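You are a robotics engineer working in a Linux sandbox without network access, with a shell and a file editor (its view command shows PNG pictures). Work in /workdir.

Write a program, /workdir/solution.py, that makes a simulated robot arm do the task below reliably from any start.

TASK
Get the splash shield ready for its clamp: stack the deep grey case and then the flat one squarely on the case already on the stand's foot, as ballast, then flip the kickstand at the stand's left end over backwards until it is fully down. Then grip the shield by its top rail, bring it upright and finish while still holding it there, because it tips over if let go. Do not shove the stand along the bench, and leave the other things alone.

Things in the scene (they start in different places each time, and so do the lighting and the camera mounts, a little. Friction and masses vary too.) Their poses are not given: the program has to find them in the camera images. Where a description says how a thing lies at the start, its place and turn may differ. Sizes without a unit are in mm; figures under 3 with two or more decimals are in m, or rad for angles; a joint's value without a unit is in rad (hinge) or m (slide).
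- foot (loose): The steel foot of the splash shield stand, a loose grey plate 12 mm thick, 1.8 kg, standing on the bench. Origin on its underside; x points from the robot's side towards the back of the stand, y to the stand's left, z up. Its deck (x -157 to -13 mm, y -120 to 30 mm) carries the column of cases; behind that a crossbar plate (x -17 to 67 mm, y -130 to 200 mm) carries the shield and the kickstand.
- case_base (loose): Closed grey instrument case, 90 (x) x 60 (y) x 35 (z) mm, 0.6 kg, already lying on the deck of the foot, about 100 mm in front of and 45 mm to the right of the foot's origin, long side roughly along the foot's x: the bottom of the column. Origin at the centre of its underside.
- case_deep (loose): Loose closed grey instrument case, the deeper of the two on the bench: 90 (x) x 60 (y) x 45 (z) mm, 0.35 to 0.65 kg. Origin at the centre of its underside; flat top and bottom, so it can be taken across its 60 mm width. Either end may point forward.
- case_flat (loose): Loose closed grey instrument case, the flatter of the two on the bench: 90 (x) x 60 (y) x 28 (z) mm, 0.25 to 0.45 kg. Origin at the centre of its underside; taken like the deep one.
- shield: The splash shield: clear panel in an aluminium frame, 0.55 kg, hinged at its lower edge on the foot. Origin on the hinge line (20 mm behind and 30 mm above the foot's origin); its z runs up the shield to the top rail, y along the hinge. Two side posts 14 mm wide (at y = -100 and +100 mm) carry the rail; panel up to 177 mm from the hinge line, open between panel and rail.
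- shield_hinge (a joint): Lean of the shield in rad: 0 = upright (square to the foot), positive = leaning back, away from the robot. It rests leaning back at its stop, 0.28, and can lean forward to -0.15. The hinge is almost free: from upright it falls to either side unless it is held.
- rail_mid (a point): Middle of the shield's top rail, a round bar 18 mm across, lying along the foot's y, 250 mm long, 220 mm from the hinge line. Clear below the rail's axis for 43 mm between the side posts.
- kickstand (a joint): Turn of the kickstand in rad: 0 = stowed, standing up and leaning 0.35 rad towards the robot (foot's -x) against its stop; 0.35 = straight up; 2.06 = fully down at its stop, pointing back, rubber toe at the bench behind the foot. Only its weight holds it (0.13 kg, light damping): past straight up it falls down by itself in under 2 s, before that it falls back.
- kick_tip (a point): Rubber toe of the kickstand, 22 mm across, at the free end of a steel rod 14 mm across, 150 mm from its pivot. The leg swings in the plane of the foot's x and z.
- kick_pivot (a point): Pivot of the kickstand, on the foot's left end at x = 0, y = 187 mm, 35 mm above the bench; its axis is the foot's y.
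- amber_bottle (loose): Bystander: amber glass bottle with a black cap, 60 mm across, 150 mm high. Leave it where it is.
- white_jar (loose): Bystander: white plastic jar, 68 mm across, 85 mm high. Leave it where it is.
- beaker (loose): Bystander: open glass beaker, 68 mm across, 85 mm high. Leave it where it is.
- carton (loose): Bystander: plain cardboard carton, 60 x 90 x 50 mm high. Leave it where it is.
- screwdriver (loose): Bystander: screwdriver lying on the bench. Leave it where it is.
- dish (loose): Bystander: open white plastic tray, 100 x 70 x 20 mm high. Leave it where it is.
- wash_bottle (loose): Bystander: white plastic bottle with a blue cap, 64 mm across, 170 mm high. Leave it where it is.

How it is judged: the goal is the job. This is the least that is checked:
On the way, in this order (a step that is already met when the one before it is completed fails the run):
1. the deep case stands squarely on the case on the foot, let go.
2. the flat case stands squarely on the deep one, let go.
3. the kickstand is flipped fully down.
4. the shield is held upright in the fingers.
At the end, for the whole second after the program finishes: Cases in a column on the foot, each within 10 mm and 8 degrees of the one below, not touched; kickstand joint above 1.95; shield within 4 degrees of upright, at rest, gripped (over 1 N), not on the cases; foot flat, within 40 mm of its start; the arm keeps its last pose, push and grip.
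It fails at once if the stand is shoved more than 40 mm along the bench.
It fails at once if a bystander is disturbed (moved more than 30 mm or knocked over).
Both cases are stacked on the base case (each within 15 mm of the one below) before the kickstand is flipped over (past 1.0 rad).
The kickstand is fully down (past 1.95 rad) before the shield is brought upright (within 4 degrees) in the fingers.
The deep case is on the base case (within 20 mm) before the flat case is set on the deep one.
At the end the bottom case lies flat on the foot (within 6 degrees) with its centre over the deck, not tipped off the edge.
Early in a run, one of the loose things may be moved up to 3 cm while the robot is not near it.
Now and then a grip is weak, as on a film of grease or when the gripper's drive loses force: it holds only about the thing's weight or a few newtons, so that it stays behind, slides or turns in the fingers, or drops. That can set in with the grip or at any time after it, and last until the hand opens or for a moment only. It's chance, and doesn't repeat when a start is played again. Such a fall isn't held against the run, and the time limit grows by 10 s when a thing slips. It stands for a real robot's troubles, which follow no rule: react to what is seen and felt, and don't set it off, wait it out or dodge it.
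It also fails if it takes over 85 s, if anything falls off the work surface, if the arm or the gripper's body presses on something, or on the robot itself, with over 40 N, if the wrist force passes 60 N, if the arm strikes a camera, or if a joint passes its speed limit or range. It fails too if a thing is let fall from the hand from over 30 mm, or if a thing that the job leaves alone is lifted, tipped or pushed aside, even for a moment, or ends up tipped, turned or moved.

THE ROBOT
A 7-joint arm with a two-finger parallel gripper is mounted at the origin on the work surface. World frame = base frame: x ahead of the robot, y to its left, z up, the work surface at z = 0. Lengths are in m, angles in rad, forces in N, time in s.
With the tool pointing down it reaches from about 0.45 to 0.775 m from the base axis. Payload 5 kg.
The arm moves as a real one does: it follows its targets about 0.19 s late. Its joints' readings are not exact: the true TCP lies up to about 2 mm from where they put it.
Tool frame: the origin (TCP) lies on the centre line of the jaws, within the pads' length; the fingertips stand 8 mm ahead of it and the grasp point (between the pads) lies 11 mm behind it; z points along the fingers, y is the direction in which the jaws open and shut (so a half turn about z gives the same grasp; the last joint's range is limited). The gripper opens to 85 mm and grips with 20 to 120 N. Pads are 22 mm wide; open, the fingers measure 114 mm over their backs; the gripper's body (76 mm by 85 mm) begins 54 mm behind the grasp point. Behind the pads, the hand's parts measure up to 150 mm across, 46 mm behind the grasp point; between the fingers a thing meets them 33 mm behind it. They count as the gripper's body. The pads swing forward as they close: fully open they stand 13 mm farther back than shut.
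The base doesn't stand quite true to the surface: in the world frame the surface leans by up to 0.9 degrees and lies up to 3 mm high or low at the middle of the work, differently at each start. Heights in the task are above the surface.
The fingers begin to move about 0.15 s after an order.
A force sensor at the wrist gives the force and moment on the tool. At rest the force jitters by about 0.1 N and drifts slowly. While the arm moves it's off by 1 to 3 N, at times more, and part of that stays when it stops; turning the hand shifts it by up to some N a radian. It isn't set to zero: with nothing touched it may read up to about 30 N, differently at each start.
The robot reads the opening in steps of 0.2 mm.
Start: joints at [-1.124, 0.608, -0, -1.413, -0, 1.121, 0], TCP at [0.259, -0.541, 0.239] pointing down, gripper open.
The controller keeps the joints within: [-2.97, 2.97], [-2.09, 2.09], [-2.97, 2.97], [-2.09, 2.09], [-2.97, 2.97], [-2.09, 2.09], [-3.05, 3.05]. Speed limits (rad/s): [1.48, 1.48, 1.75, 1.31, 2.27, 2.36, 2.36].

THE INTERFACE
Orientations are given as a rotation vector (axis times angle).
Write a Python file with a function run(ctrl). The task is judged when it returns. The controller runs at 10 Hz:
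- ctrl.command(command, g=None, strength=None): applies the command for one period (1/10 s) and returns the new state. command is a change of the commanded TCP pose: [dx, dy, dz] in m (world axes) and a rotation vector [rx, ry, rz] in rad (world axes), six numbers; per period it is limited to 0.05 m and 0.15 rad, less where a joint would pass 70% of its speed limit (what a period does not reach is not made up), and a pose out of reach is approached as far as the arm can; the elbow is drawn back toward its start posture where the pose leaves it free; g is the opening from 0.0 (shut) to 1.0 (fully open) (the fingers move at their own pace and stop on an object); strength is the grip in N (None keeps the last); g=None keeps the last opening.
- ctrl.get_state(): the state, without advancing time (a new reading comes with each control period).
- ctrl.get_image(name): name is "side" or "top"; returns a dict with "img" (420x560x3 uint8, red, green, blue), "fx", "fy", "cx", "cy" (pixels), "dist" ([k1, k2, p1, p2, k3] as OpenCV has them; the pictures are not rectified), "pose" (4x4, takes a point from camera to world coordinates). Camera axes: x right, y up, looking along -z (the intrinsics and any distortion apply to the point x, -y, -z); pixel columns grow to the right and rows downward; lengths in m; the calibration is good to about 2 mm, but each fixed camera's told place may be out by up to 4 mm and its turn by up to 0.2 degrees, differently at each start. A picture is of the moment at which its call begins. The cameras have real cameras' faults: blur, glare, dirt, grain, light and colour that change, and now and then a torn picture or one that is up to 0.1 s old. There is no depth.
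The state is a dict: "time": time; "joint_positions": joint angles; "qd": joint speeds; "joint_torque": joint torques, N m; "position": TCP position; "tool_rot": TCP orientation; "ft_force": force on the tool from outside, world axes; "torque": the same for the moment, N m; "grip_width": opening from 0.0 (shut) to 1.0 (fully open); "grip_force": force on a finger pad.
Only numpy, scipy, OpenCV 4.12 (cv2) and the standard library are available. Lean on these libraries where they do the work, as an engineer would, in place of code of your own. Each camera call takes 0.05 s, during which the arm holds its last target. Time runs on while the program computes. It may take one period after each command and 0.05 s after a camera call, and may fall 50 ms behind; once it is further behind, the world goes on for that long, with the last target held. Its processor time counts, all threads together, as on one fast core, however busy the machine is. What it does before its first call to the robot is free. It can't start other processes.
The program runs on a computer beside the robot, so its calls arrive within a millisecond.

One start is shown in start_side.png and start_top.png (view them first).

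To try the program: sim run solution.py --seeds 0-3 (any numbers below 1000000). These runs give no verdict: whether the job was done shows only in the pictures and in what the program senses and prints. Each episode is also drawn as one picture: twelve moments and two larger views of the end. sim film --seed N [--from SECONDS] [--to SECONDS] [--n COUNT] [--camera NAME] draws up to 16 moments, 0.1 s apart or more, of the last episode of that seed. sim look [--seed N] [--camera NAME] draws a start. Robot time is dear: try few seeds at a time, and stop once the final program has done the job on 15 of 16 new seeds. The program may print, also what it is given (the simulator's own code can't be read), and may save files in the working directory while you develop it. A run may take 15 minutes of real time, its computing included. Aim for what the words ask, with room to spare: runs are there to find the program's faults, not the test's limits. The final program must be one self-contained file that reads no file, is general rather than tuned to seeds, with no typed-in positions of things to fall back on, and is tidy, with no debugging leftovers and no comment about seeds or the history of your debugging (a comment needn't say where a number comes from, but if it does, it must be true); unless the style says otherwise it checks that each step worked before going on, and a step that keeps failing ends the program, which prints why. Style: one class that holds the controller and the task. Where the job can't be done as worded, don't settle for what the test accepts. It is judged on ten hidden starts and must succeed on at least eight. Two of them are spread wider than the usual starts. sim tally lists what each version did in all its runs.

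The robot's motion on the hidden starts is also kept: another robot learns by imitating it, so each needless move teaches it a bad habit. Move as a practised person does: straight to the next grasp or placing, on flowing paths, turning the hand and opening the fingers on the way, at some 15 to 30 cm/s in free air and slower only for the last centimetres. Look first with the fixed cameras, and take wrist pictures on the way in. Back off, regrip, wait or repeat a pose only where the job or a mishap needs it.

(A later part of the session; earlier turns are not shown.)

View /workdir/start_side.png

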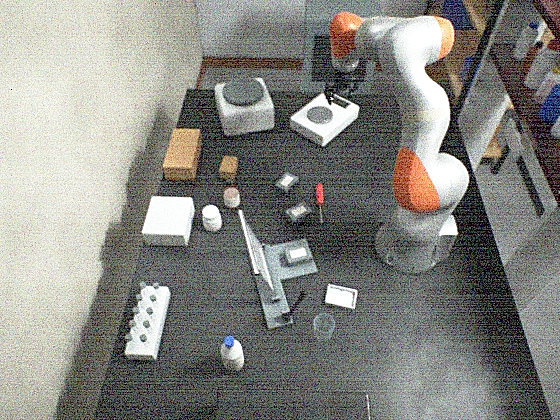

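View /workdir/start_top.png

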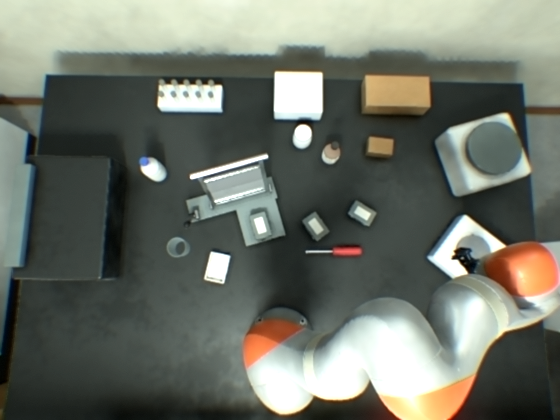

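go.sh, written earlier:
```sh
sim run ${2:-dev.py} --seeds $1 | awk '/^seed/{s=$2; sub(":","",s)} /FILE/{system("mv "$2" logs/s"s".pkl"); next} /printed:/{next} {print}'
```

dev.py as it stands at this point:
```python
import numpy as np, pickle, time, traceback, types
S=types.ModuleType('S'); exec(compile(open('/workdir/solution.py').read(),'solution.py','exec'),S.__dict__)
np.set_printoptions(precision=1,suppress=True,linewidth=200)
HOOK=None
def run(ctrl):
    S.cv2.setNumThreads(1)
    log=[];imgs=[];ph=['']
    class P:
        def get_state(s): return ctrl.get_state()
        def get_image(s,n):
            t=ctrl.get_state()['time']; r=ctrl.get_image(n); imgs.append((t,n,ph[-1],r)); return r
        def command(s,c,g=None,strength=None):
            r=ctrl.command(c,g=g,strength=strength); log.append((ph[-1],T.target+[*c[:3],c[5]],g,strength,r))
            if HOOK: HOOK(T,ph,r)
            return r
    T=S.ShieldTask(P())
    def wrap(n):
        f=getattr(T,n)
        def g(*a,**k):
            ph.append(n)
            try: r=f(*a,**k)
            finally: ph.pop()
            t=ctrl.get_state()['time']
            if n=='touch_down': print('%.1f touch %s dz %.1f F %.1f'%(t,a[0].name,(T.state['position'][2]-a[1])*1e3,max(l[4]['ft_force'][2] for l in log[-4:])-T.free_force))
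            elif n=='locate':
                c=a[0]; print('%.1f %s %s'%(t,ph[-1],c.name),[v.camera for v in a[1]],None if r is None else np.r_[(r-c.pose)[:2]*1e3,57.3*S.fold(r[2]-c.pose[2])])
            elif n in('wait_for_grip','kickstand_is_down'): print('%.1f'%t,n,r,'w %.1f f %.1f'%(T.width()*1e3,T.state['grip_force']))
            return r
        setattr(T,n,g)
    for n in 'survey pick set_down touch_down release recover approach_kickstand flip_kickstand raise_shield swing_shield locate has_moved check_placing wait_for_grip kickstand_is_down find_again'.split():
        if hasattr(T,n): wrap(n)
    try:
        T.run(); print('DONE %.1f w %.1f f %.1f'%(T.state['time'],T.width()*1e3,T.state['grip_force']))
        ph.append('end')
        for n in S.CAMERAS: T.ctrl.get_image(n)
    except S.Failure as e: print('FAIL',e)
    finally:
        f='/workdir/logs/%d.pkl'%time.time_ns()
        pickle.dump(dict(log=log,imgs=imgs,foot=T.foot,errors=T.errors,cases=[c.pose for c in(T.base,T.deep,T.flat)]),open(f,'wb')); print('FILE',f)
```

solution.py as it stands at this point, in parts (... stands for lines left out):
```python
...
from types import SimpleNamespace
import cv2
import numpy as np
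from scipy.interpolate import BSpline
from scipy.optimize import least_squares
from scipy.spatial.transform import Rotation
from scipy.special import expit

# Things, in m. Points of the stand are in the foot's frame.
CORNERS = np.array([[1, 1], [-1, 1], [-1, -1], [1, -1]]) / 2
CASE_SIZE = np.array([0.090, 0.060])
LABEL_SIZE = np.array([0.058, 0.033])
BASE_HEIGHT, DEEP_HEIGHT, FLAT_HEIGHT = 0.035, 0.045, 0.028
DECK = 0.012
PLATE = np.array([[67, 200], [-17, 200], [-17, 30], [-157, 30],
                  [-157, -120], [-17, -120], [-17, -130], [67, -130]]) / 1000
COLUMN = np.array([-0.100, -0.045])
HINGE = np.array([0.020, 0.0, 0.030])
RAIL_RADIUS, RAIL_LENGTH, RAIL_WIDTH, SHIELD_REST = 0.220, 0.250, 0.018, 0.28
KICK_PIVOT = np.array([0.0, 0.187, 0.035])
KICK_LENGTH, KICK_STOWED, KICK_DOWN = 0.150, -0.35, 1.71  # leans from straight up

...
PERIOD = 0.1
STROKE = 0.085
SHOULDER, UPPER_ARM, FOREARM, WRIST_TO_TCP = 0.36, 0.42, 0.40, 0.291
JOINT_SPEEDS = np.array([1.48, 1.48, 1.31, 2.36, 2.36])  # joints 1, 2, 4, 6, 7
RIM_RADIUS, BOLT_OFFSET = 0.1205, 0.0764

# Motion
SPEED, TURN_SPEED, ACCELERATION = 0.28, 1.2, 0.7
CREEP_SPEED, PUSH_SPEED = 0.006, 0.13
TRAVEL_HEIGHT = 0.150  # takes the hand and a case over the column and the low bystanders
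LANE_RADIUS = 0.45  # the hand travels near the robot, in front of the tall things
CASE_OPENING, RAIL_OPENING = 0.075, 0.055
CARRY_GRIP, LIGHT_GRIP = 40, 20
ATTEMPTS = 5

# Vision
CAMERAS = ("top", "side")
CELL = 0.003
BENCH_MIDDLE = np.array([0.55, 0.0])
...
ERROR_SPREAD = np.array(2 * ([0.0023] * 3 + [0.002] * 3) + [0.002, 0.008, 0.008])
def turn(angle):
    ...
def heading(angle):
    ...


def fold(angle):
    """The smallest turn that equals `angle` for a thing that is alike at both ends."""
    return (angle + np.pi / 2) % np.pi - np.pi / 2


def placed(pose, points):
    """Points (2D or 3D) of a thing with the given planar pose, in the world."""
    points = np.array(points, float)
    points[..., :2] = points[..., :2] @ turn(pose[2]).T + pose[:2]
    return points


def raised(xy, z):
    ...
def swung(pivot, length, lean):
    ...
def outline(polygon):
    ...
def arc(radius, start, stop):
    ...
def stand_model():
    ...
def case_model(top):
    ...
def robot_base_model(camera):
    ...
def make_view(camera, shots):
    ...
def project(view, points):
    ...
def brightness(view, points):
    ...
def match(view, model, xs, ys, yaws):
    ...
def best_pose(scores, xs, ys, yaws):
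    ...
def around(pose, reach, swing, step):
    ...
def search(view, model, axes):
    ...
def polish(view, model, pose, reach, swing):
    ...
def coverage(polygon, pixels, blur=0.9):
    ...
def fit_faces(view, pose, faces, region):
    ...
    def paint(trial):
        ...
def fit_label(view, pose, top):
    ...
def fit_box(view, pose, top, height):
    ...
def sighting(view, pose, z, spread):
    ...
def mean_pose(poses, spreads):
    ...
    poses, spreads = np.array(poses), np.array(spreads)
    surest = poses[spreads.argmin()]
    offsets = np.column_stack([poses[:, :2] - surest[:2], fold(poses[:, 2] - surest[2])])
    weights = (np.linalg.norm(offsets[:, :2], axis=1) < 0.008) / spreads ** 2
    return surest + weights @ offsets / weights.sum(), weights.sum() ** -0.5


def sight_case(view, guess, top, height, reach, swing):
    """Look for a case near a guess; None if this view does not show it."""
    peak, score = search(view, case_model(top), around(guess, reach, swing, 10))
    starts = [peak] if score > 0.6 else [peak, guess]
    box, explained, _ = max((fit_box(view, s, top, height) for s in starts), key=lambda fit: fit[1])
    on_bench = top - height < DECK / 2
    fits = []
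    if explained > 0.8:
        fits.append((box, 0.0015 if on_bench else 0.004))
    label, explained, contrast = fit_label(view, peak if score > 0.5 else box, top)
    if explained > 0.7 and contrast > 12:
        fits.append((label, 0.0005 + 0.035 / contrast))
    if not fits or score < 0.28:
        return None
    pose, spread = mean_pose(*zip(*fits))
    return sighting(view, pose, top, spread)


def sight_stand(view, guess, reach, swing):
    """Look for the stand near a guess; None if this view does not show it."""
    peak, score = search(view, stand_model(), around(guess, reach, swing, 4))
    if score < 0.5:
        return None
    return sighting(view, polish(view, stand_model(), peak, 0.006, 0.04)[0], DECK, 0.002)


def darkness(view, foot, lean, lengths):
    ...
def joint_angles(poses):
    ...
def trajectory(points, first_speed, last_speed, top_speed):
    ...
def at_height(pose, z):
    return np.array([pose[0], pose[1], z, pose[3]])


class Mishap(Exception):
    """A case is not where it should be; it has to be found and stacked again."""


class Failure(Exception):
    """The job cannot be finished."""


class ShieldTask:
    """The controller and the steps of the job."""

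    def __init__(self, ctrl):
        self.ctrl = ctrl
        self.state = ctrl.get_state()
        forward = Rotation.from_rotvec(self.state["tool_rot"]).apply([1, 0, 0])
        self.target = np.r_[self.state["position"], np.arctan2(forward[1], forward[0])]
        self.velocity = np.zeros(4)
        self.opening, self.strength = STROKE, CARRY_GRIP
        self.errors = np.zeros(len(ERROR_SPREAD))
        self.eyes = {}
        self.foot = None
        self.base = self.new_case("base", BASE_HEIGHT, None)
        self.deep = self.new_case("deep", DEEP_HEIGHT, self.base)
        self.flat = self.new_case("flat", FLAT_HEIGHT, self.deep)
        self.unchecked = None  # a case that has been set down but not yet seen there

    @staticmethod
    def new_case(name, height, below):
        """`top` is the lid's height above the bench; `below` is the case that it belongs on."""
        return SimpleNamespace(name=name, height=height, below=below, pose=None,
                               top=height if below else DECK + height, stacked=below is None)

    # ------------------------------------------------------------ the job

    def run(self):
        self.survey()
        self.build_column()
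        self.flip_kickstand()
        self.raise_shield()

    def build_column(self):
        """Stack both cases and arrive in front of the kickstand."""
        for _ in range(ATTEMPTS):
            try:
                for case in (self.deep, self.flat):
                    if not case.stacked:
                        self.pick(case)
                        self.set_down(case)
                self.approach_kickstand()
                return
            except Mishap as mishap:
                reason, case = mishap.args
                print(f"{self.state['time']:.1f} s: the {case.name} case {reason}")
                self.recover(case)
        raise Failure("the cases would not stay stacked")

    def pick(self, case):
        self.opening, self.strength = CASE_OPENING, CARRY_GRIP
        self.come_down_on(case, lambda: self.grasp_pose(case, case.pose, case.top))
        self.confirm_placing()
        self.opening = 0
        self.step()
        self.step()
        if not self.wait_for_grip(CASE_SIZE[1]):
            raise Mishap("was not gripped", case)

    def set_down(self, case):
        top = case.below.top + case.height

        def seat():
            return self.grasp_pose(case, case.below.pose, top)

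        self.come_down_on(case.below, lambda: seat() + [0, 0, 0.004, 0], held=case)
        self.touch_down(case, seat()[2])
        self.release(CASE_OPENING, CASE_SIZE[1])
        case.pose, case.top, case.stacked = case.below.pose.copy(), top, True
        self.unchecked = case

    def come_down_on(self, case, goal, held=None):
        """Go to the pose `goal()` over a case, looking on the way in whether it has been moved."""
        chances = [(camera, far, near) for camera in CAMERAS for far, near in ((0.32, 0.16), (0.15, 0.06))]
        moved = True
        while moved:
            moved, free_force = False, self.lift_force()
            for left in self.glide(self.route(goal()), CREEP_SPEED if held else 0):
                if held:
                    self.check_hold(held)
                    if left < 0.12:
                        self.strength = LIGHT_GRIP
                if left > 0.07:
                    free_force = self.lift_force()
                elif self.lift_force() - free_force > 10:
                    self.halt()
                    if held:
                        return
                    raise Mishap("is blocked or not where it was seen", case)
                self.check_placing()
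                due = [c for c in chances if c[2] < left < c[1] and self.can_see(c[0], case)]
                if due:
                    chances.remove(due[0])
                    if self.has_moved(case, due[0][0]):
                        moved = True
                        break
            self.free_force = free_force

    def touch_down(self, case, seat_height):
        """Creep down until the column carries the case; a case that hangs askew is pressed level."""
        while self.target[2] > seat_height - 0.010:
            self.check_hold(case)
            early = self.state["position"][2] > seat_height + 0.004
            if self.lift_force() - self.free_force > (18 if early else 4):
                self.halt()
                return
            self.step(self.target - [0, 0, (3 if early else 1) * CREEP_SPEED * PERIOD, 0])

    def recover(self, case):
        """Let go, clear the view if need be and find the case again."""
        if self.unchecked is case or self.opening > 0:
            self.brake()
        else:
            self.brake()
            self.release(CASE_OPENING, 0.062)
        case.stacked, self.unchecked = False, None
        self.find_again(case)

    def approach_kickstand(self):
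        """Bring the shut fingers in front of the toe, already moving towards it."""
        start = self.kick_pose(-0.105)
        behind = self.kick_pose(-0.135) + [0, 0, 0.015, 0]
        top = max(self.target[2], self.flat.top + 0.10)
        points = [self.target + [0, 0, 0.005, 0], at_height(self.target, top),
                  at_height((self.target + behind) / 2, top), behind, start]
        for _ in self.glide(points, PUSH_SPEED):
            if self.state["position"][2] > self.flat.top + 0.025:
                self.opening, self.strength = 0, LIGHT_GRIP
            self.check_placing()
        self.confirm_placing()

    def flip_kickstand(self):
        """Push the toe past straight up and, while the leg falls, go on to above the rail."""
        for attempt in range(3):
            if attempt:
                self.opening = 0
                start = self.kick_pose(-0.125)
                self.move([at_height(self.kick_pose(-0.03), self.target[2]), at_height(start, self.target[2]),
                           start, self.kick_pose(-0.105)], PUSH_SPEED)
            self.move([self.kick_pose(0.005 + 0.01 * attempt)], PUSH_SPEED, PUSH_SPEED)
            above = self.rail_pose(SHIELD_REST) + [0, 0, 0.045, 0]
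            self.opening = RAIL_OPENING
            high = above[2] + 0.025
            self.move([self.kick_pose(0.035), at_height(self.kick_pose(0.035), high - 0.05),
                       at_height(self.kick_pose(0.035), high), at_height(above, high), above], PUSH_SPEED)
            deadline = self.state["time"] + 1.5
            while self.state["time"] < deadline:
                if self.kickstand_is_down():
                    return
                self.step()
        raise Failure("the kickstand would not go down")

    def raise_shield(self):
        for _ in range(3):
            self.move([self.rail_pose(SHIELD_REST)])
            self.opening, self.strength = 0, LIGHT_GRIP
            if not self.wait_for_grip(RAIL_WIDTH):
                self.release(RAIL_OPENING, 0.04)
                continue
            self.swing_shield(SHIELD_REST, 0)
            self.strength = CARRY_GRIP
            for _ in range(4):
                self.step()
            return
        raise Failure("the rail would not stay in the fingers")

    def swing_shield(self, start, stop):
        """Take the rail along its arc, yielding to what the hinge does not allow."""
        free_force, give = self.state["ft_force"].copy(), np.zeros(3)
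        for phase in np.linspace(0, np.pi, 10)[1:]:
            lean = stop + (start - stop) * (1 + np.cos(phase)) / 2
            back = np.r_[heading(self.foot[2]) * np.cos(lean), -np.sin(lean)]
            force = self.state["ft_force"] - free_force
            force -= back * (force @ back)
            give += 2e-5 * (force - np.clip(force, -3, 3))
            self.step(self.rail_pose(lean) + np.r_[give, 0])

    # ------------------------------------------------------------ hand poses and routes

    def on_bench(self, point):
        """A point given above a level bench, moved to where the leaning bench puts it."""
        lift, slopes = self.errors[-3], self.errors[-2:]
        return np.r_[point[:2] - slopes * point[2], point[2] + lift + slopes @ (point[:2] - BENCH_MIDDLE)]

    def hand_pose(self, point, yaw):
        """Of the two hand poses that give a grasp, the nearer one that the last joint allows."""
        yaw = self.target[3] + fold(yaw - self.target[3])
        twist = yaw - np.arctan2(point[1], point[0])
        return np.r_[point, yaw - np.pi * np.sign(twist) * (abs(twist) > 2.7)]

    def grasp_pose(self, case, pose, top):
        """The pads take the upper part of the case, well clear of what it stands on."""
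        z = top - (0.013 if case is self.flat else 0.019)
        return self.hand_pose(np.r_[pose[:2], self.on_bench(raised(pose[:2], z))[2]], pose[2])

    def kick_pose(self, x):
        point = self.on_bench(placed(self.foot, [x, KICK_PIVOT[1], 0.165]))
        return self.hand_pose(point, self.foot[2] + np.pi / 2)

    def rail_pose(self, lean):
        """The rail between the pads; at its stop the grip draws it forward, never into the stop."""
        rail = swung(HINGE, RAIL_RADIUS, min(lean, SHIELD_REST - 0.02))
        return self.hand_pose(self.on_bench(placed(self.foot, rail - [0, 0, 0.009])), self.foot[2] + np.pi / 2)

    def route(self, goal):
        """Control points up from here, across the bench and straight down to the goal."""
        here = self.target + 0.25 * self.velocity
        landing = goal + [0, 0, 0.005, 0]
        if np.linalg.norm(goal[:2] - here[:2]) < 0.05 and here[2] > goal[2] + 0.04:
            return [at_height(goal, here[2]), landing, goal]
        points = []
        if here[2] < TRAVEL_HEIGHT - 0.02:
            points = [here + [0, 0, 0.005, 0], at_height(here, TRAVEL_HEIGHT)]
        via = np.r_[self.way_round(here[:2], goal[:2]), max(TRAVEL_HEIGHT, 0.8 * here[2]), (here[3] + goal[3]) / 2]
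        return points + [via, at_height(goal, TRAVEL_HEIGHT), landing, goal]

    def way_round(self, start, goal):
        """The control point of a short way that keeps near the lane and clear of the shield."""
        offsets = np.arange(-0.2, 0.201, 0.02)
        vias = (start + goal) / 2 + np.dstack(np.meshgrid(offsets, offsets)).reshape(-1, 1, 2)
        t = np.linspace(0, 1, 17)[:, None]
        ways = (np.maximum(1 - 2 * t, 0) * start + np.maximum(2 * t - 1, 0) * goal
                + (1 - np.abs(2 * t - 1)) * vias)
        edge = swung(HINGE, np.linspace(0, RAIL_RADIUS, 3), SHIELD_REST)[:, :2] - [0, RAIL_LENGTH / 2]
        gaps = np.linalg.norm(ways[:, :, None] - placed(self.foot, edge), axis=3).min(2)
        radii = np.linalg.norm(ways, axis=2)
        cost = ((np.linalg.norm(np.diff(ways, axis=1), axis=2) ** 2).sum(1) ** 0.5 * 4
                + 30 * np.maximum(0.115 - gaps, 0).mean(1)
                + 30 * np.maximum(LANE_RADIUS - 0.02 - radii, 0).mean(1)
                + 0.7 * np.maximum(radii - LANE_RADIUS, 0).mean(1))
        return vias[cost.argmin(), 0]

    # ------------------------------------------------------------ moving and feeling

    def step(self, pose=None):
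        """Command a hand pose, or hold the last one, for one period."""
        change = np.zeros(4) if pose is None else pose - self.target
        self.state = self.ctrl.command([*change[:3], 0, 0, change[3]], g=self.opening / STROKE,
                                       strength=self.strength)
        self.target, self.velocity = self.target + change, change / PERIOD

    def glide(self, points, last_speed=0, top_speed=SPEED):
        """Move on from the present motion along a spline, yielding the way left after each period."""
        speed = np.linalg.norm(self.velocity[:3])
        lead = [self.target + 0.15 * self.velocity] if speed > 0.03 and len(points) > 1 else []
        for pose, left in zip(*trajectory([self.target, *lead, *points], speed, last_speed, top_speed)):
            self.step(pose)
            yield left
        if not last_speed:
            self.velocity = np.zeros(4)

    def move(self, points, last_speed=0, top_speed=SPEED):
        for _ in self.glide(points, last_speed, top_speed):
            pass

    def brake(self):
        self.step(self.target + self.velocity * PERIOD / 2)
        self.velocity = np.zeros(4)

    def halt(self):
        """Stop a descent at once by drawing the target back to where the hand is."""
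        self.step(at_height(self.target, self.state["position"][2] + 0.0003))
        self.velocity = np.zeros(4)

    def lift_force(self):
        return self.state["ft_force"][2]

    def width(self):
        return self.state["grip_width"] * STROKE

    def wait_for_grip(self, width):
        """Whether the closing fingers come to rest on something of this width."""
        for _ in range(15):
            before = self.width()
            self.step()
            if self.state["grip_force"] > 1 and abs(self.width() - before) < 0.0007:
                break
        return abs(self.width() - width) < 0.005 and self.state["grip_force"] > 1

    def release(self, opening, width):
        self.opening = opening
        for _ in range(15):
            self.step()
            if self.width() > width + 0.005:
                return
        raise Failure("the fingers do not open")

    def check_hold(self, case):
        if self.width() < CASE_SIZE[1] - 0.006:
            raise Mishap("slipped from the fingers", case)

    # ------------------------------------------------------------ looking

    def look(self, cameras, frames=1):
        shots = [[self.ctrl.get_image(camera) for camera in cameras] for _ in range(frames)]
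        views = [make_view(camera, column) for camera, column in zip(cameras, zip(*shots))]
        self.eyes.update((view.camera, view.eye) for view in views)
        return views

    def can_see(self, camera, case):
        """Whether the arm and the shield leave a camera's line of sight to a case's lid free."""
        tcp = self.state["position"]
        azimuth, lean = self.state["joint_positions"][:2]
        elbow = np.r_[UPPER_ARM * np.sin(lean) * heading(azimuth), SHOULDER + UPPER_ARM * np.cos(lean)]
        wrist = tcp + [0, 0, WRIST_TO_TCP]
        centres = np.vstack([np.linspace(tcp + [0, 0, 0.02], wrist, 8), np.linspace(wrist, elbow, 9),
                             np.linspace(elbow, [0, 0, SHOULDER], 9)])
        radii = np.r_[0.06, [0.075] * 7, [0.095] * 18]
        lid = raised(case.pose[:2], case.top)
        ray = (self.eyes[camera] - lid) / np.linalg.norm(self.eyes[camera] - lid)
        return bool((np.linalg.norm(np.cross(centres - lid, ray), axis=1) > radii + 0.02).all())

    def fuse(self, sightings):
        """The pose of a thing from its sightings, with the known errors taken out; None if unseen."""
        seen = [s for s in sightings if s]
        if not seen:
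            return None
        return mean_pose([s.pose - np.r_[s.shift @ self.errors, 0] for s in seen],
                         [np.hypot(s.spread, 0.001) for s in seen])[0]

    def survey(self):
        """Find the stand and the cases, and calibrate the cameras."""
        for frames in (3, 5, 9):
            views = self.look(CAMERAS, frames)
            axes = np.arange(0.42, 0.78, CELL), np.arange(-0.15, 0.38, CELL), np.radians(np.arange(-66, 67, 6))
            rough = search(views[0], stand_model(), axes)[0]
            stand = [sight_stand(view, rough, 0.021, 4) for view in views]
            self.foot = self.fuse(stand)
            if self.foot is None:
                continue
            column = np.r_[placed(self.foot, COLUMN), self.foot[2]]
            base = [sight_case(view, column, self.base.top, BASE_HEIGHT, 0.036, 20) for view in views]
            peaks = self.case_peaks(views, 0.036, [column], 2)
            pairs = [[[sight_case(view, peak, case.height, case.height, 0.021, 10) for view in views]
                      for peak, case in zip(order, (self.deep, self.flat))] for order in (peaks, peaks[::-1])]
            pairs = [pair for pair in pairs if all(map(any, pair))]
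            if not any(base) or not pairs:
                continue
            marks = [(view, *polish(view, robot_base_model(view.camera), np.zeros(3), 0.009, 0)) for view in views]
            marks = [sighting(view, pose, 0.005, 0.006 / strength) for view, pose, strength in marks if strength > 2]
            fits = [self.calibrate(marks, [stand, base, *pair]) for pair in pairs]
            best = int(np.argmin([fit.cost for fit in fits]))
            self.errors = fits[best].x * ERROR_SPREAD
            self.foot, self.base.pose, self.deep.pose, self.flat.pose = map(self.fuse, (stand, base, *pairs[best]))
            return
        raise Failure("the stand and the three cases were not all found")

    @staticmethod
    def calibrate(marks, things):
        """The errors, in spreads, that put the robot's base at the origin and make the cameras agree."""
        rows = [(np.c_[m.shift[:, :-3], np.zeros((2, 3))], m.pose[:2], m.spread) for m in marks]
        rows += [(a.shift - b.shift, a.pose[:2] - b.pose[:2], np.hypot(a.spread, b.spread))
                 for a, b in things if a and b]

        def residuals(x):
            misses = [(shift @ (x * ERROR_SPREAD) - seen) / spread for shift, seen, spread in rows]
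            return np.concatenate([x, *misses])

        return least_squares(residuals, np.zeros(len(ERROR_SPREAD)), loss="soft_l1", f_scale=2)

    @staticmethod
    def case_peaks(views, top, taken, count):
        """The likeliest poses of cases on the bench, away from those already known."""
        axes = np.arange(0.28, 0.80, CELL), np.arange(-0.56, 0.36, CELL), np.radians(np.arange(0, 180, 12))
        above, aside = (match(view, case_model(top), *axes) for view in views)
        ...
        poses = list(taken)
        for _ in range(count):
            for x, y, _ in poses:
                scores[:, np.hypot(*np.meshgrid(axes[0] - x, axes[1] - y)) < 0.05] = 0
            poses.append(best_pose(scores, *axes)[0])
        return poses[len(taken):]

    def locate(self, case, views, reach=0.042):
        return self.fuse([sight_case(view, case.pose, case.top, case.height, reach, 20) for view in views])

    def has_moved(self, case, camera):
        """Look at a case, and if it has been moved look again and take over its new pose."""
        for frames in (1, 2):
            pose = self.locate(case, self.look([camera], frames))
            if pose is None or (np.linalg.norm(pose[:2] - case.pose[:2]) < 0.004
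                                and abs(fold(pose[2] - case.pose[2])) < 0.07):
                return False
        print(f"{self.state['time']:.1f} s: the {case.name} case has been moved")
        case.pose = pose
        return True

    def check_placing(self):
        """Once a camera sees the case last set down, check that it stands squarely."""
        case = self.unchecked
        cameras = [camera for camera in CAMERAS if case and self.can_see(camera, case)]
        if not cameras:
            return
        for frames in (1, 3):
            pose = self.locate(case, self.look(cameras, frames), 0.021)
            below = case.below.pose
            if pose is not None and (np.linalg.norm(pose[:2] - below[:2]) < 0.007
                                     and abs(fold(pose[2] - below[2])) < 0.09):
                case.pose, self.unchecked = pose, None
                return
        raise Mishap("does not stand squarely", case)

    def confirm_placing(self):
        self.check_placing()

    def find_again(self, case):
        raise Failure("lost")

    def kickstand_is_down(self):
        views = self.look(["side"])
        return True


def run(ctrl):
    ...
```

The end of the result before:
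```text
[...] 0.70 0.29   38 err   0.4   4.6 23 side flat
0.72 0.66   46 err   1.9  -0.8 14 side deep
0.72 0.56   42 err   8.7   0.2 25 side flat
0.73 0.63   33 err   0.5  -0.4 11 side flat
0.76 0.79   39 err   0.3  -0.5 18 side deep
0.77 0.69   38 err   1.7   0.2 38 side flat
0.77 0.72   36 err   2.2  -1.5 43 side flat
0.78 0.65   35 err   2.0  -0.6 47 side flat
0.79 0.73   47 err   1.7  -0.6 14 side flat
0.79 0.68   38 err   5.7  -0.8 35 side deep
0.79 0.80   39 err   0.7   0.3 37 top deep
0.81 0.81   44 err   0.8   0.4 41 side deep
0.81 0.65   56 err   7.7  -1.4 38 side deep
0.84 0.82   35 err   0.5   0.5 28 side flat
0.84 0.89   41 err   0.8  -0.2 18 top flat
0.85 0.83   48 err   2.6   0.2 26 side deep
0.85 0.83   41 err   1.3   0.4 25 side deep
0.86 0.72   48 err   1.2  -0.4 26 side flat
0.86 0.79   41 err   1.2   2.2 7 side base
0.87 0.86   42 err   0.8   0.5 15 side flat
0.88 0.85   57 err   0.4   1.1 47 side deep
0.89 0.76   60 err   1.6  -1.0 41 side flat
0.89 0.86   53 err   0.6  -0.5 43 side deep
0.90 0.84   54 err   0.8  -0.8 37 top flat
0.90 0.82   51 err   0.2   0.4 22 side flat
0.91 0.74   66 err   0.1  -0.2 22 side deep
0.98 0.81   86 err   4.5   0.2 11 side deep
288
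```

```bash
cd /workdir; cat > ed.py <<'E'
import re
def edit(pairs,path='solution.py'):
    s=open(path).read()
    for a,b in pairs:
        assert s.count(a)==1,(s.count(a),a); s=s.replace(a,b)
    open(path,'w').write(s)
def redef(name,text,path='solution.py'):
    s=open(path).read()
    m=re.search(r'^( *)(@staticmethod\n *)?def %s\(.*?\n(?=\n+\1(def |# ---|@static|class )|\n\n\S)'%name,s,re.S|re.M)
    s=s[:m.start()]+text.strip('\n')+('\n' if text.strip() else '')+s[m.end()+(0 if text.strip() else 1):]
    open(path,'w').write(s)
E
python3 - <<'E'
from ed import *
redef('sight_case','''
def sight_case(view, guess, top, height, reach, swing):
    """Look for a case whose walls are `height` high near a guess; None if the view does not show it."""
    label, lid = case_model(top)
    axes = around(guess, reach, swing, 10)
    label_scores = match(view, [label], *axes)
    peak, score = best_pose(label_scores, *axes)
    if score > 0.83 * label[3]:
        pose, explained, contrast = fit_label(view, peak, top)
        if explained > 0.7 and contrast > 45:
            return sighting(view, pose, top, 0.0005 + 0.03 / contrast)
    on_bench = top - height < DECK / 2
    whole, score = best_pose(label_scores + match(view, [lid], *axes), *axes)
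    starts = [whole] if on_bench else [whole, peak, guess]
    box, explained, _ = max((fit_box(view, start, top, height) for start in starts), key=lambda fit: fit[1])
    if explained < (0.82 if on_bench else 0.7) or score < 0.28:
        return None
    pose, explained, contrast = fit_label(view, box, top)
    if not on_bench and explained > 0.65 and contrast > 10 and np.linalg.norm(pose[:2] - box[:2]) < 0.006:
        return sighting(view, pose, top, 0.002)
    return sighting(view, box, top, 0.0015 if on_bench else 0.005)
''')
redef('pick','''
    def pick(self, case):
        """Grip a case; returns how much higher than planned the hand holds it."""
        self.opening = CASE_OPENING
        self.come_down_on(case, lambda: self.grasp_pose(case, case.pose, case.top))
        self.confirm_placing()
        planned = self.target[2]
        self.step()
        self.opening = 0
        self.step()
        self.halt()  # the pads swing forward as they shut, and would press the case on the bench
        if not self.wait_for_grip(CASE_SIZE[1]):
            raise Mishap("was not gripped", case)
        return self.state["position"][2] - planned
''')
redef('set_down','''
    def set_down(self, case, extra_height):
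        top = case.below.top + case.height

        def seat():
            return self.grasp_pose(case, case.below.pose, top) + [0, 0, extra_height, 0]

        self.come_down_on(case.below, lambda: seat() + [0, 0, 0.002, 0], held=case)
        self.touch_down(case, seat()[2])
        self.release(CASE_OPENING, CASE_SIZE[1])
        case.pose, case.top, case.stacked = case.below.pose.copy(), top, True
        self.unchecked, self.untried = case, list(CAMERAS)
''')
redef('come_down_on','''
    def come_down_on(self, case, goal, held=None):
        """Go to the pose `goal()` over a case, watching on the way in whether it is moved."""
        looked, moved = False, True
        while moved:
            moved, self.free_force = False, self.lift_force()
            for left in self.glide(self.route(goal()), CREEP_SPEED if held else 0):
                if held:
                    self.check_hold(held)
                if left > 0.07:
                    self.free_force = self.lift_force()
                elif self.lift_force() - self.free_force > 10:
                    self.halt()
                    if held:
                        return
                    raise Mishap("is blocked or not where it was seen", case)
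                self.check_placing()
                camera = left < 0.3 and self.camera_due(case, looked, held)
                if camera:
                    looked, moved = True, self.has_moved(case, camera)
                    if moved:
                        break

    def camera_due(self, case, looked, held):
        """One early look is taken, and then the last ones that the approaching arm allows."""
        tcp = self.state["position"]
        if not held and np.linalg.norm(tcp[:2] - case.pose[:2]) < 0.03:
            return "side" if 0.055 < tcp[2] - case.top < 0.105 else None
        for camera in CAMERAS:
            if self.can_see(camera, case, tcp) and not (
                    looked and self.can_see(camera, case, tcp + self.velocity[:3] * PERIOD)):
                return camera
        return None
''')
edit([('''                        self.pick(case)
                        self.set_down(case)
''','''                        self.set_down(case, self.pick(case))
'''),
("CARRY_GRIP, LIGHT_GRIP = 40, 20","GRIP = 25  # light, so that a case that meets the column early slides in the pads"),
("self.opening, self.strength = STROKE, CARRY_GRIP","self.opening = STROKE\n        self.free_force = 0.0  # the upward force that is read when nothing is touched"),
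("        self.unchecked = None  # a case that has been set down but not yet seen there\n","        self.unchecked = None  # a case that has been set down but not yet seen there\n        self.untried = []  # the cameras that have not yet looked for it\n"),
("                self.opening, self.strength = 0, LIGHT_GRIP\n            self.check","                self.opening = 0\n            self.check"),
("self.opening, self.strength = 0, LIGHT_GRIP","self.opening = 0"),
("            self.strength = CARRY_GRIP\n",""),
("g=self.opening / STROKE,\n                                       strength=self.strength)","g=self.opening / STROKE, strength=GRIP)"),
('self.state["position"][2] + 0.0003','self.state["position"][2] + 0.0006'),
("            best = int(np.argmin([fit.cost for fit in fits]))","            best = int(np.argmin([fit.cost + 6 * sum(case.count(None) for case in pair)\n                                  for fit, pair in zip(fits, pairs)]))"),
])
redef('can_see','''
    def can_see(self, camera, case, tcp, margin=0.015):
        """Whether the arm, with its hand at `tcp`, leaves a camera's line of sight to a case's lid free."""
        azimuth, lean = joint_angles(np.r_[tcp, 0][None])[0, :2]
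        elbow = np.r_[UPPER_ARM * np.sin(lean) * heading(azimuth), SHOULDER + UPPER_ARM * np.cos(lean)]
        wrist = tcp + [0, 0, WRIST_TO_TCP]
        centres = np.vstack([np.linspace(tcp + [0, 0, 0.01], wrist, 8), np.linspace(wrist, elbow, 9),
                             np.linspace(elbow, [0, 0, SHOULDER], 9)])
        radii = np.r_[0.05, [0.07] * 7, [0.095] * 18]
        lid = raised(case.pose[:2], case.top)
        ray = (self.eyes[camera] - lid) / np.linalg.norm(self.eyes[camera] - lid)
        return bool((np.linalg.norm(np.cross(centres - lid, ray), axis=1) > radii + margin).all())
''')
redef('locate','''
    def locate(self, case, views, reach=0.042):
        """A case's pose near where it is thought to be, and whether a view showed it clearly."""
        walls = case.top - DECK if case.stacked else case.height
        seen = [sight_case(view, case.pose, case.top, walls, reach, 20) for view in views]
        return self.fuse(seen), any(s and s.spread < 0.003 for s in seen)
''')
redef('has_moved','''
    def has_moved(self, case, camera):
        """Look at a case; if it has been moved, stop descending and take over its new pose."""
        for frames in (1, 2):
            pose, clear = self.locate(case, self.look([camera], frames))
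            if not clear or aligned(pose, case.pose, 0.0045, 0.08):
                return frames > 1
            if self.velocity[2] < -0.1:
                self.halt(0.02)
        print(f"{self.state['time']:.1f} s: the {case.name} case has been moved")
        case.pose = pose
        return True
''')
redef('halt','''
    def halt(self, run_on=-0.0006):
        """Stop a descent by drawing the target back to `run_on` below where the hand is."""
        self.step(at_height(self.target, self.state["position"][2] - run_on))
        self.velocity = np.zeros(4)
''')
redef('check_placing','''
    def check_placing(self):
        """As soon as a camera can see the case last set down, check that it stands squarely."""
        case = self.unchecked
        for camera in self.untried if case else []:
            if self.can_see(camera, case, self.state["position"], 0.025):
                self.untried.remove(camera)
                for frames in (1, 3):
                    pose, clear = self.locate(case, self.look([camera], frames), 0.024)
                    if pose is not None and aligned(pose, case.below.pose, *SQUARE):
                        case.pose, self.unchecked = pose if clear else case.pose, None
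                        return
                    if not clear:
                        return
                raise Mishap("does not stand squarely", case)
''')
redef('confirm_placing','''
    def confirm_placing(self):
        for _ in CAMERAS:
            self.check_placing()
        if self.unchecked:
            raise Mishap("has not been seen on the column", self.unchecked)
''')
redef('recover','''
    def recover(self, case):
        """Let go, clear the cameras' view and find a case again."""
        spot = self.state["position"][:2] if self.opening == 0 and not case.stacked else case.pose[:2]
        case.pose = np.r_[spot, case.pose[2]]
        self.brake()
        if not case.stacked:
            self.release(CASE_OPENING, CASE_SIZE[1])
        case.stacked, self.unchecked = False, None
        for margin in (0.05, 0.13):
            self.clear_view(case, margin)
            views = self.look(CAMERAS, 3)
            self.find_stand(views)
            if self.find_again(case, views):
                return
        raise Failure(f"the {case.name} case was not found again, lid up")

    def clear_view(self, case, margin):
        """Take the hand up and just far enough to the right for both cameras to see a case."""
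        radius = min(np.hypot(*self.target[:2]), LANE_RADIUS + 0.05)
        for azimuth in np.arange(np.arctan2(self.target[1], self.target[0]), -1.4, -0.05):
            lookout = np.r_[radius * heading(azimuth), 0.23, self.target[3]]
            if all(self.can_see(camera, case, lookout[:3], margin) for camera in CAMERAS):
                break
        lookout = self.hand_pose(lookout[:3], lookout[3])
        self.move([self.target + [0, 0, 0.005, 0], at_height(self.target, max(self.target[2], TRAVEL_HEIGHT)),
                   np.r_[self.way_round(self.target[:2], lookout[:2]), lookout[2:]], lookout])
''')
redef('find_again','''
    def find_stand(self, views):
        pose = self.fuse([sight_stand(view, self.foot, 0.039, 16) for view in views])
        if pose is not None:
            self.foot = pose

    def find_again(self, case, views):
        """Find a lost case on the bench, the deck or the column, its height from both cameras."""
        others = [c for c in (self.base, self.deep, self.flat) if c is not case]
        axes = (*around(case.pose, 0.15, 0, 1)[:2], np.radians(np.arange(0, 180, 12)))
        for top in case.below.top + case.height, case.height, case.height + DECK:
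            for peak, score in self.case_peaks(views, top, axes, [], 3):
                seen = [sight_case(view, peak, top, case.height, 0.021, 10) for view in views]
                if score < 1.1 or not all(seen):
                    continue
                apart = seen[0].pose[:2] - seen[1].pose[:2] - (seen[0].shift - seen[1].shift) @ self.errors
                slant = seen[0].per_height - seen[1].per_height
                rise = apart @ slant / (slant @ slant)
                for s in seen:
                    s.pose = s.pose - np.r_[rise * s.per_height, 0]
                pose = self.fuse(seen)
                if (np.linalg.norm(apart - rise * slant) > 0.006 or top + rise < case.height - 0.007 or any(
                        aligned(pose, c.pose, 0.03, 1) and top + rise < c.top + 0.012 for c in others)):
                    continue
                case.pose, case.top = pose, top + rise * (abs(rise) > 0.003)
                case.stacked = (aligned(pose, case.below.pose, *SQUARE)
                                and abs(case.top - case.below.top - case.height) < 0.008)
                return True
        return False
''')
redef('case_peaks','''
    @staticmethod
    def case_peaks(views, top, axes, taken, count):
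        """The likeliest poses of cases with their lids at `top`, away from the places taken."""
        above, aside = (match(view, case_model(top), *axes) for view in views)
        scores = above + np.array([cv2.dilate(layer, np.ones((9, 9), np.uint8)) for layer in aside])
        peaks = []
        for _ in range(count):
            for x, y, _ in taken + [pose for pose, _ in peaks]:
                scores[:, np.hypot(*np.meshgrid(axes[0] - x, axes[1] - y)) < 0.05] = 0
            peaks.append(best_pose(scores, *axes))
        return peaks
''')
edit([("            peaks = self.case_peaks(views, 0.036, [column], 2)\n","""            axes = np.arange(0.28, 0.78, CELL), np.arange(-0.58, 0.1, CELL), np.radians(np.arange(0, 180, 12))
            peaks = [pose for pose, _ in self.case_peaks(views, 0.036, axes, [column], 2)]
"""),
("def placed(","""def aligned(a, b, distance, angle):
    return np.linalg.norm(a[:2] - b[:2]) < distance and abs(fold(a[2] - b[2])) < angle


def placed("""),
("DECK = 0.012\n","DECK = 0.012\nSQUARE = 0.007, 0.09  # a case may be this far off the one below, in m and rad\n"),
("views = self.look([\"side\"])","views = self.look(CAMERAS)")])
edit([("None if r is None else np.r_[(r-c.pose)[:2]*1e3,57.3*S.fold(r[2]-c.pose[2])])","None if r[0] is None else np.r_[(r[0]-c.pose)[:2]*1e3,57.3*S.fold(r[0][2]-c.pose[2])],r[1],'z%.0f'%(1e3*(T.state['position'][2]-c.top)))")],'dev.py')
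E
python3 t6.py | cut -c1-110; sh go.sh 33-35
```

```text
0 [(2.9, '11111111'), (27.3, '11111111')] bench [ 0.2 -0.2 -0. ] base [-101.4  -46. ] r [45.  59.3 64.9] rail 
1 [(2.7, '11111111'), (36.2, '11111111')] bench [ 0.8 -0.   0.6] base [-97.3 -41.1] r [47.8 60.1 49.2] rail ga
2 [(5.1, '11111111'), (38.2, '11111111')] bench [-0.  -0.1  0.4] base [-99.6 -43. ] r [49.6 67.9 57.5] rail ga
3 [(0.5, '11111111'), (41.7, '11111111')] bench [0.4 0.  0.1] base [-105.2  -45.5] r [49.3 55.9 60.4] rail gap
4 [(1.9, '11111111'), (24.3, '11111111')] bench [-0.5  0.1  0.4] base [-104.4  -47.4] r [49.9 57.  45.1] rail 
5 [(1.2, '11111111'), (36.6, '11111111')] bench [-0.3 -0.   0.1] base [-99.1 -45.6] r [51.1 58.6 51.9] rail ga
6 [(1.1, '11111111'), (31.4, '11111111')] bench [0.2 0.  0.1] base [-95.6 -43.7] r [51.3 55.6 50.6] rail gap 2
7 [(2.2, '11111111'), (25.4, '11111111')] bench [0.1 0.  0.6] base [-102.9  -41.7] r [49.9 50.6 62.6] rail gap
8 [(1.1, '11111111'), (35.2, '11111111')] bench [ 0.6 -0.1  0.1] base [-96.9 -45.7] r [42.7 59.  52.3] rail ga
9 [(3.6, '11011111'), (27.4, '11011111')] bench [-0.3 -0.2  0.1] base [-98.  -40.4] r [44.6 46.5 71.5] rail ga
10 [(2.5, '11111111'), (38.0, '11111111')] bench [-0.5 -0.   0.5] base [-99.6 -48.8] r [43.  51.7 66.8] rail g
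11 [(3.2, '11111111'), (23.6, '11111111')] bench [-0.8  0.   0.3] base [-103.5  -39.7] r [47.4 62.5 59.7] rail
12 [(1.5, '11111111'), (5.4, '11111011')] bench [-0.5  0.  -0.1] base [-102.1  -47.4] r [46.7 61.2 52. ] rail 
13 [(1.6, '11111111'), (34.6, '11111111')] bench [ 0.1 -0.2  0.4] base [-104.5  -40.2] r [43.6 58.1 43.3] rail
14 [(1.9, '11111111'), (18.3, '11111111')] bench [ 1.1 -0.   0.2] base [-98.8 -44. ] r [48.9 71.4 50.8] rail g
15 [(1.7, '11111111'), (27.3, '11111111')] bench [-0.3 -0.   0.2] base [-100.3  -48.4] r [45.6 64.4 63.5] rail
16 [(3.1, '11111111'), (23.1, '11111111')] bench [-0.  -0.   0.3] base [-99.6 -49.7] r [50.9 60.2 45.7] rail g
17 [(3.4, '11111111'), (35.9, '11111111')] bench [ 1.  -0.   0.4] base [-102.7  -46.5] r [45.5 63.6 45.8] rail
18 [(2.0, '11011111'), (20.2, '11011111')] bench [ 0.4 -0.   0.1] base [-91.6 -43. ] r [49.2 70.6 45.2] rail g
19 [(2.9, '11111110'), (4.5, '11111011')] bench [0.1 0.1 0.3] base [-102.8  -42.1] r [44.8 54.  64.7] rail gap
20 [(1.4, '11111111'), (32.2, '11111111')] bench [ 0.2 -0.  -0.2] base [-100.6  -48.9] r [48.4 51.7 58. ] rail
21 [(4.9, '11111111'), (43.2, '11111111')] bench [-0.3  0.1  0.1] base [-99.3 -40.8] r [46.5 56.6 49. ] rail g
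22 [(0.9, '11111111'), (34.1, '11111111')] bench [-0.6 -0.   0. ] base [-101.1  -40. ] r [44.  55.8 54. ] rail
23 [(1.5, '11111111'), (21.7, '11111111')] bench [-0.3 -0.   0.2] base [-99.1 -40.9] r [42.2 60.6 50.9] rail g
24 [(4.0, '11111111'), (44.8, '11111111')] bench [1.7 0.  0.3] base [-99.6 -44.6] r [49.5 63.5 65.2] rail gap 
25 [(1.0, '11111111'), (34.3, '11111111')] bench [ 0.4 -0.2 -0.2] base [-106.4  -47.8] r [43.4 50.  60.5] rail
26 [(3.2, '11111111'), (36.8, '11111111')] bench [-0.4  0.1 -0.1] base [-95.4 -44.6] r [47.8 54.1 48.2] rail g
27 [(3.7, '11111111'), (28.2, '11111111')] bench [ 0.8 -0.   0.7] base [-96.6 -42.3] r [51.9 57.8 67.7] rail g
28 [(2.0, '11111111'), (20.8, '11111111')] bench [ 1.4 -0.1  0.1] base [-104.6  -46.8] r [46.3 68.8 46.5] rail
29 [(4.4, '11111111'), (8.1, '11111110')] bench [ 0.7  0.1 -0.5] base [-104.2  -49.2] r [45.3 70.2 62.8] rail 
30 [(2.6, '11111111'), (22.5, '11111111')] bench [-0.2 -0.1 -0.2] base [-96.3 -40.9] r [47.3 66.  59.2] rail g
31 [(3.7, '11111111'), (22.3, '11111111')] bench [ 0.4 -0.   0.5] base [-97.2 -50. ] r [52.8 66.5 58.3] rail g
32 [(3.0, '11111111'), (34.2, '11111111')] bench [ 1.5 -0.1  0. ] base [-98.7 -40.8] r [51.1 44.3 70.6] rail g
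33 [(1.1, '11111111'), (38.0, '11111111')] bench [-0.2  0.   0. ] base [-99.3 -45.5] r [48.  60.4 48.4] rail g
34 [(1.1, '11111111'), (36.1, '11111111')] bench [ 0.1  0.  -0.1] base [-99.3 -42.2] r [49.4 54.  70. ] rail g
35 [(4.5, '11111111'), (28.7, '11111111')] bench [-0.9  0.1  0.6] base [-103.3  -50.2] r [46.2 46.1 61.9] rail
36 [(1.8, '11111111'), (31.2, '11111111')] bench [-0.4 -0.1  0.1] base [-100.2  -44.3] r [43.2 70.4 48.4] rail
37 [(5.6, '11111111'), (33.1, '11111111')] bench [ 0.3  0.1 -0.6] base [-102.1  -44.9] r [47.3 62.8 71.7] rail
38 [(1.9, '11111111'), (23.8, '11111111')] bench [ 0.8 -0.  -0.2] base [-96. -49.] r [46.5 66.8 60.5] rail gap
39 [(1.0, '11111111'), (29.1, '11111111')] bench [0.4 0.  0.3] base [-99. -42.] r [50.8 54.6 69.9] rail gap 29
40 [(3.7, '11111111'), (35.0, '11111111')] bench [ 0.2 -0.1 -0.5] base [-99.  -40.1] r [50.6 56.8 64.1] rail g
41 [(5.5, '11111111'), (22.9, '11111111')] bench [ 1.7 -0.4 -0.7] base [-97.8 -45.8] r [47.  65.8 51.3] rail g
42 [(2.9, '11111111'), (21.9, '11111111')] bench [-0.4  0.   0.5] base [-104.5  -40.8] r [49.3 68.9 46.3] rail
43 [(3.3, '11111111'), (29.0, '11111111')] bench [ 2.1  0.  -0.2] base [-98.6 -48. ] r [46.3 60.1 66.6] rail g
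44 [(3.3, '11111111'), (42.1, '11111111')] bench [ 1.1 -0.  -0.7] base [-105.4  -40.5] r [50.9 65.4 49.3] rail
45 [(1.3, '11111111'), (22.9, '11111111')] bench [ 0.3  0.  -0. ] base [-100.5  -42.7] r [46.2 69.1 57.8] rail
46 [(1.8, '11111111'), (36.4, '11111111')] bench [-0.2 -0.  -0.5] base [-96.9 -48.5] r [52.5 66.7 49.4] rail g
47 [(5.2, '11111111'), (32.4, '11111111')] bench [-0.  -0.1 -0.1] base [-96.  -46.2] r [51.7 61.4 58.8] rail g
seed 33: ran (33.12 s, 0.62 s of it while the program computed)
  peaks (forces smoothed over 0.04 s; joint_speed as a share of its limit): {'wrist_N': 54.11, 'joint_speed': 0.54}
    1.2 has_moved deep ['top'] [ 0.   0.1 -0.1] True z187
    1.8 has_moved deep ['top'] [ 0.2 -0.1 -0.4] True z138
    2.1 has_moved deep ['side'] [ 7.  13.6 -1.6] True z97
    2.3 has_moved deep ['side'] [ 7.5 13.9 -0. ] True z72
    2.2 s: the deep case has been moved
    2.5 has_moved deep ['side'] [ 0.1 -0.   0.4] True z75
    2.6 has_moved deep ['side'] [ 0.1  0.2 -0.1] True z76
    2.8 has_moved deep ['side'] [ 0.1  0.2 -0.5] True z72
    2.9 has_moved deep ['side'] [ 0.1 -0.1 -0.4] True z60
    3.8 wait_for_grip True w 59.2 f 28.2
    5.8 has_moved base ['top'] [ 0.1 -0.  -0. ] True z103
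    6.2 has_moved base ['top'] [ 0.1 -0.2 -0. ] True z103
    6.9 has_moved base ['side'] [0.  0.1 0.7] True z88
    8.0 touch deep dz -3.2 F 9.1
    9.3 check_placing deep ['side'] [-1.  -0.6  0.4] True z56
    9.6 has_moved flat ['top'] [ 0.   0.1 -0.6] True z122
    9.7 has_moved flat ['top'] [-0.1 -0.1 -0.4] True z122
    10.6 has_moved flat ['side'] [ 0.1 -0.5  1.3] True z95
    10.7 has_moved flat ['side'] [ 0.2 -1.3  5.9] True z74
    10.9 has_moved flat ['side'] [1.3 5.4 9.3] True z52
    10.8 s: the flat case has been moved
    12.1 wait_for_grip True w 60.9 f 26.7
    13.3 has_moved deep ['top'] [ 0.3 -0.1 -0.6] True z53
    13.8 has_moved deep ['top'] [ 0.3 -0.3 -0.5] True z58
    14.4 has_moved deep ['side'] [ 0.1 -0.4  0. ] True z55
    15.5 touch flat dz -2.8 F 31.4
    17.1 check_placing flat ['top'] [ 0.4 -0.2 -6.8] True z96
    17.3 check_placing flat ['top'] [ 0.4 -0.2 -6.9] True z96
    17.1 s: the flat case does not stand squarely
    20.0 has_moved flat ['top'] [ 0.1 -0.   0. ] True z110
    20.6 has_moved flat ['top'] [ 0.2 -0.1 -0.4] True z84
    21.3 has_moved flat ['side'] [-0.1  0.4  0.8] True z44
    22.3 wait_for_grip True w 59.1 f 28.1
    23.9 touch flat dz -1.0 F 58.8
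    25.6 check_placing flat ['top'] [ 0.2 -0.1 -0.2] True z96
    29.3 kickstand_is_down True w 55.0 f 0.0
    30.4 wait_for_grip True w 16.8 f 25.7
    DONE 31.7 w 16.8 f 25.5
seed 34: stopped at 7.22 s: the force at the wrist passed 60 N (7.22 s, 0.51 s of it while the program computed)
  peaks (forces smoothed over 0.04 s; joint_speed as a share of its limit): {'wrist_N': 60.68, 'joint_speed': 0.41}
    2.4 has_moved deep ['top'] [-0.  -0.1  0.1] True z141
    2.8 has_moved deep ['top'] [-12.3  13.4  -0.1] True z123
    2.9 has_moved deep ['top'] [-12.3  13.3   0.1] True z123
    2.8 s: the deep case has been moved
    3.5 has_moved deep ['side'] [ 0.1 -0.   0.6] True z96
    3.6 has_moved deep ['side'] [0.1 0.  0.7] True z84
    3.8 has_moved deep ['side'] [0.3 0.1 2.4] True z67
    4.7 wait_for_grip True w 59.2 f 28.5
    5.2 has_moved base ['top'] [-0.  -0.   0.1] True z21
    5.7 has_moved base ['top'] [-0.  -0.1  0.3] True z92
    6.4 has_moved base ['side'] [ 0.2 -0.   0.7] True z95
seed 35: ran (24.22 s, 0.53 s of it while the program computed)
  peaks (forces smoothed over 0.04 s; joint_speed as a share of its limit): {'wrist_N': 50.29, 'joint_speed': 0.46}
    1.6 has_moved deep ['top'] [-0.1 -0.5  0. ] True z168
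    2.1 has_moved deep ['top'] [-0.8  0.6 -0.9] True z130
    2.5 has_moved deep ['side'] [0.1 1.  0.2] True z93
    2.6 has_moved deep ['side'] [-0.3  1.6 -1.8] True z68
    3.5 wait_for_grip True w 59.2 f 28.4
    5.0 has_moved base ['top'] [0.3 0.5 0.2] True z103
    5.4 has_moved base ['top'] [ 0.1  0.3 -0.1] True z103
    6.1 has_moved base ['side'] [0.1 0.  1.1] True z90
    7.2 touch deep dz -2.9 F 36.8
    8.5 check_placing deep ['side'] [0.3 1.1 0.9] True z56
    9.0 has_moved flat ['top'] [-16.4  18.9   3.5] True z122
    9.1 has_moved flat ['top'] [-14.7   2.9   4. ] True z122
    8.9 s: the flat case has been moved
    10.1 has_moved flat ['side'] [-2.7 19.8 -4.8] True z99
    10.3 has_moved flat ['side'] [-2.7 19.7 -4.8] True z74
    10.2 s: the flat case has been moved
    10.5 has_moved flat ['side'] [-0.  -0.1  0. ] True z77
    10.6 has_moved flat ['side'] [-0.  -0.1 -0. ] True z78
    10.8 has_moved flat ['side'] [-0.  -0.1 -0. ] True z75
    10.9 has_moved flat ['side'] [-0.7  0.6 -0.1] True z64
    11.8 wait_for_grip True w 59.1 f 28.9
    13.0 has_moved deep ['top'] [-0.1  0.3 -1. ] True z53
    13.4 has_moved deep ['top'] [-0.1  0.  -1.5] True z58
    14.1 has_moved deep ['side'] [-0.1 -0.  -0.2] True z55
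    15.1 touch flat dz -1.9 F 54.4
    16.8 check_placing flat ['top'] [2.  2.3 0.4] True z95
    20.4 kickstand_is_down True w 55.0 f 0.0
    21.5 wait_for_grip True w 17.0 f 25.5
    DONE 22.8 w 17.0 f 25.5
seed 33 drawn, picture: /workdir/pics/film_53_33.png
seed 34 drawn, picture: /workdir/pics/film_53_34.png
seed 35 drawn, picture: /workdir/pics/film_53_35.png
3 run
```

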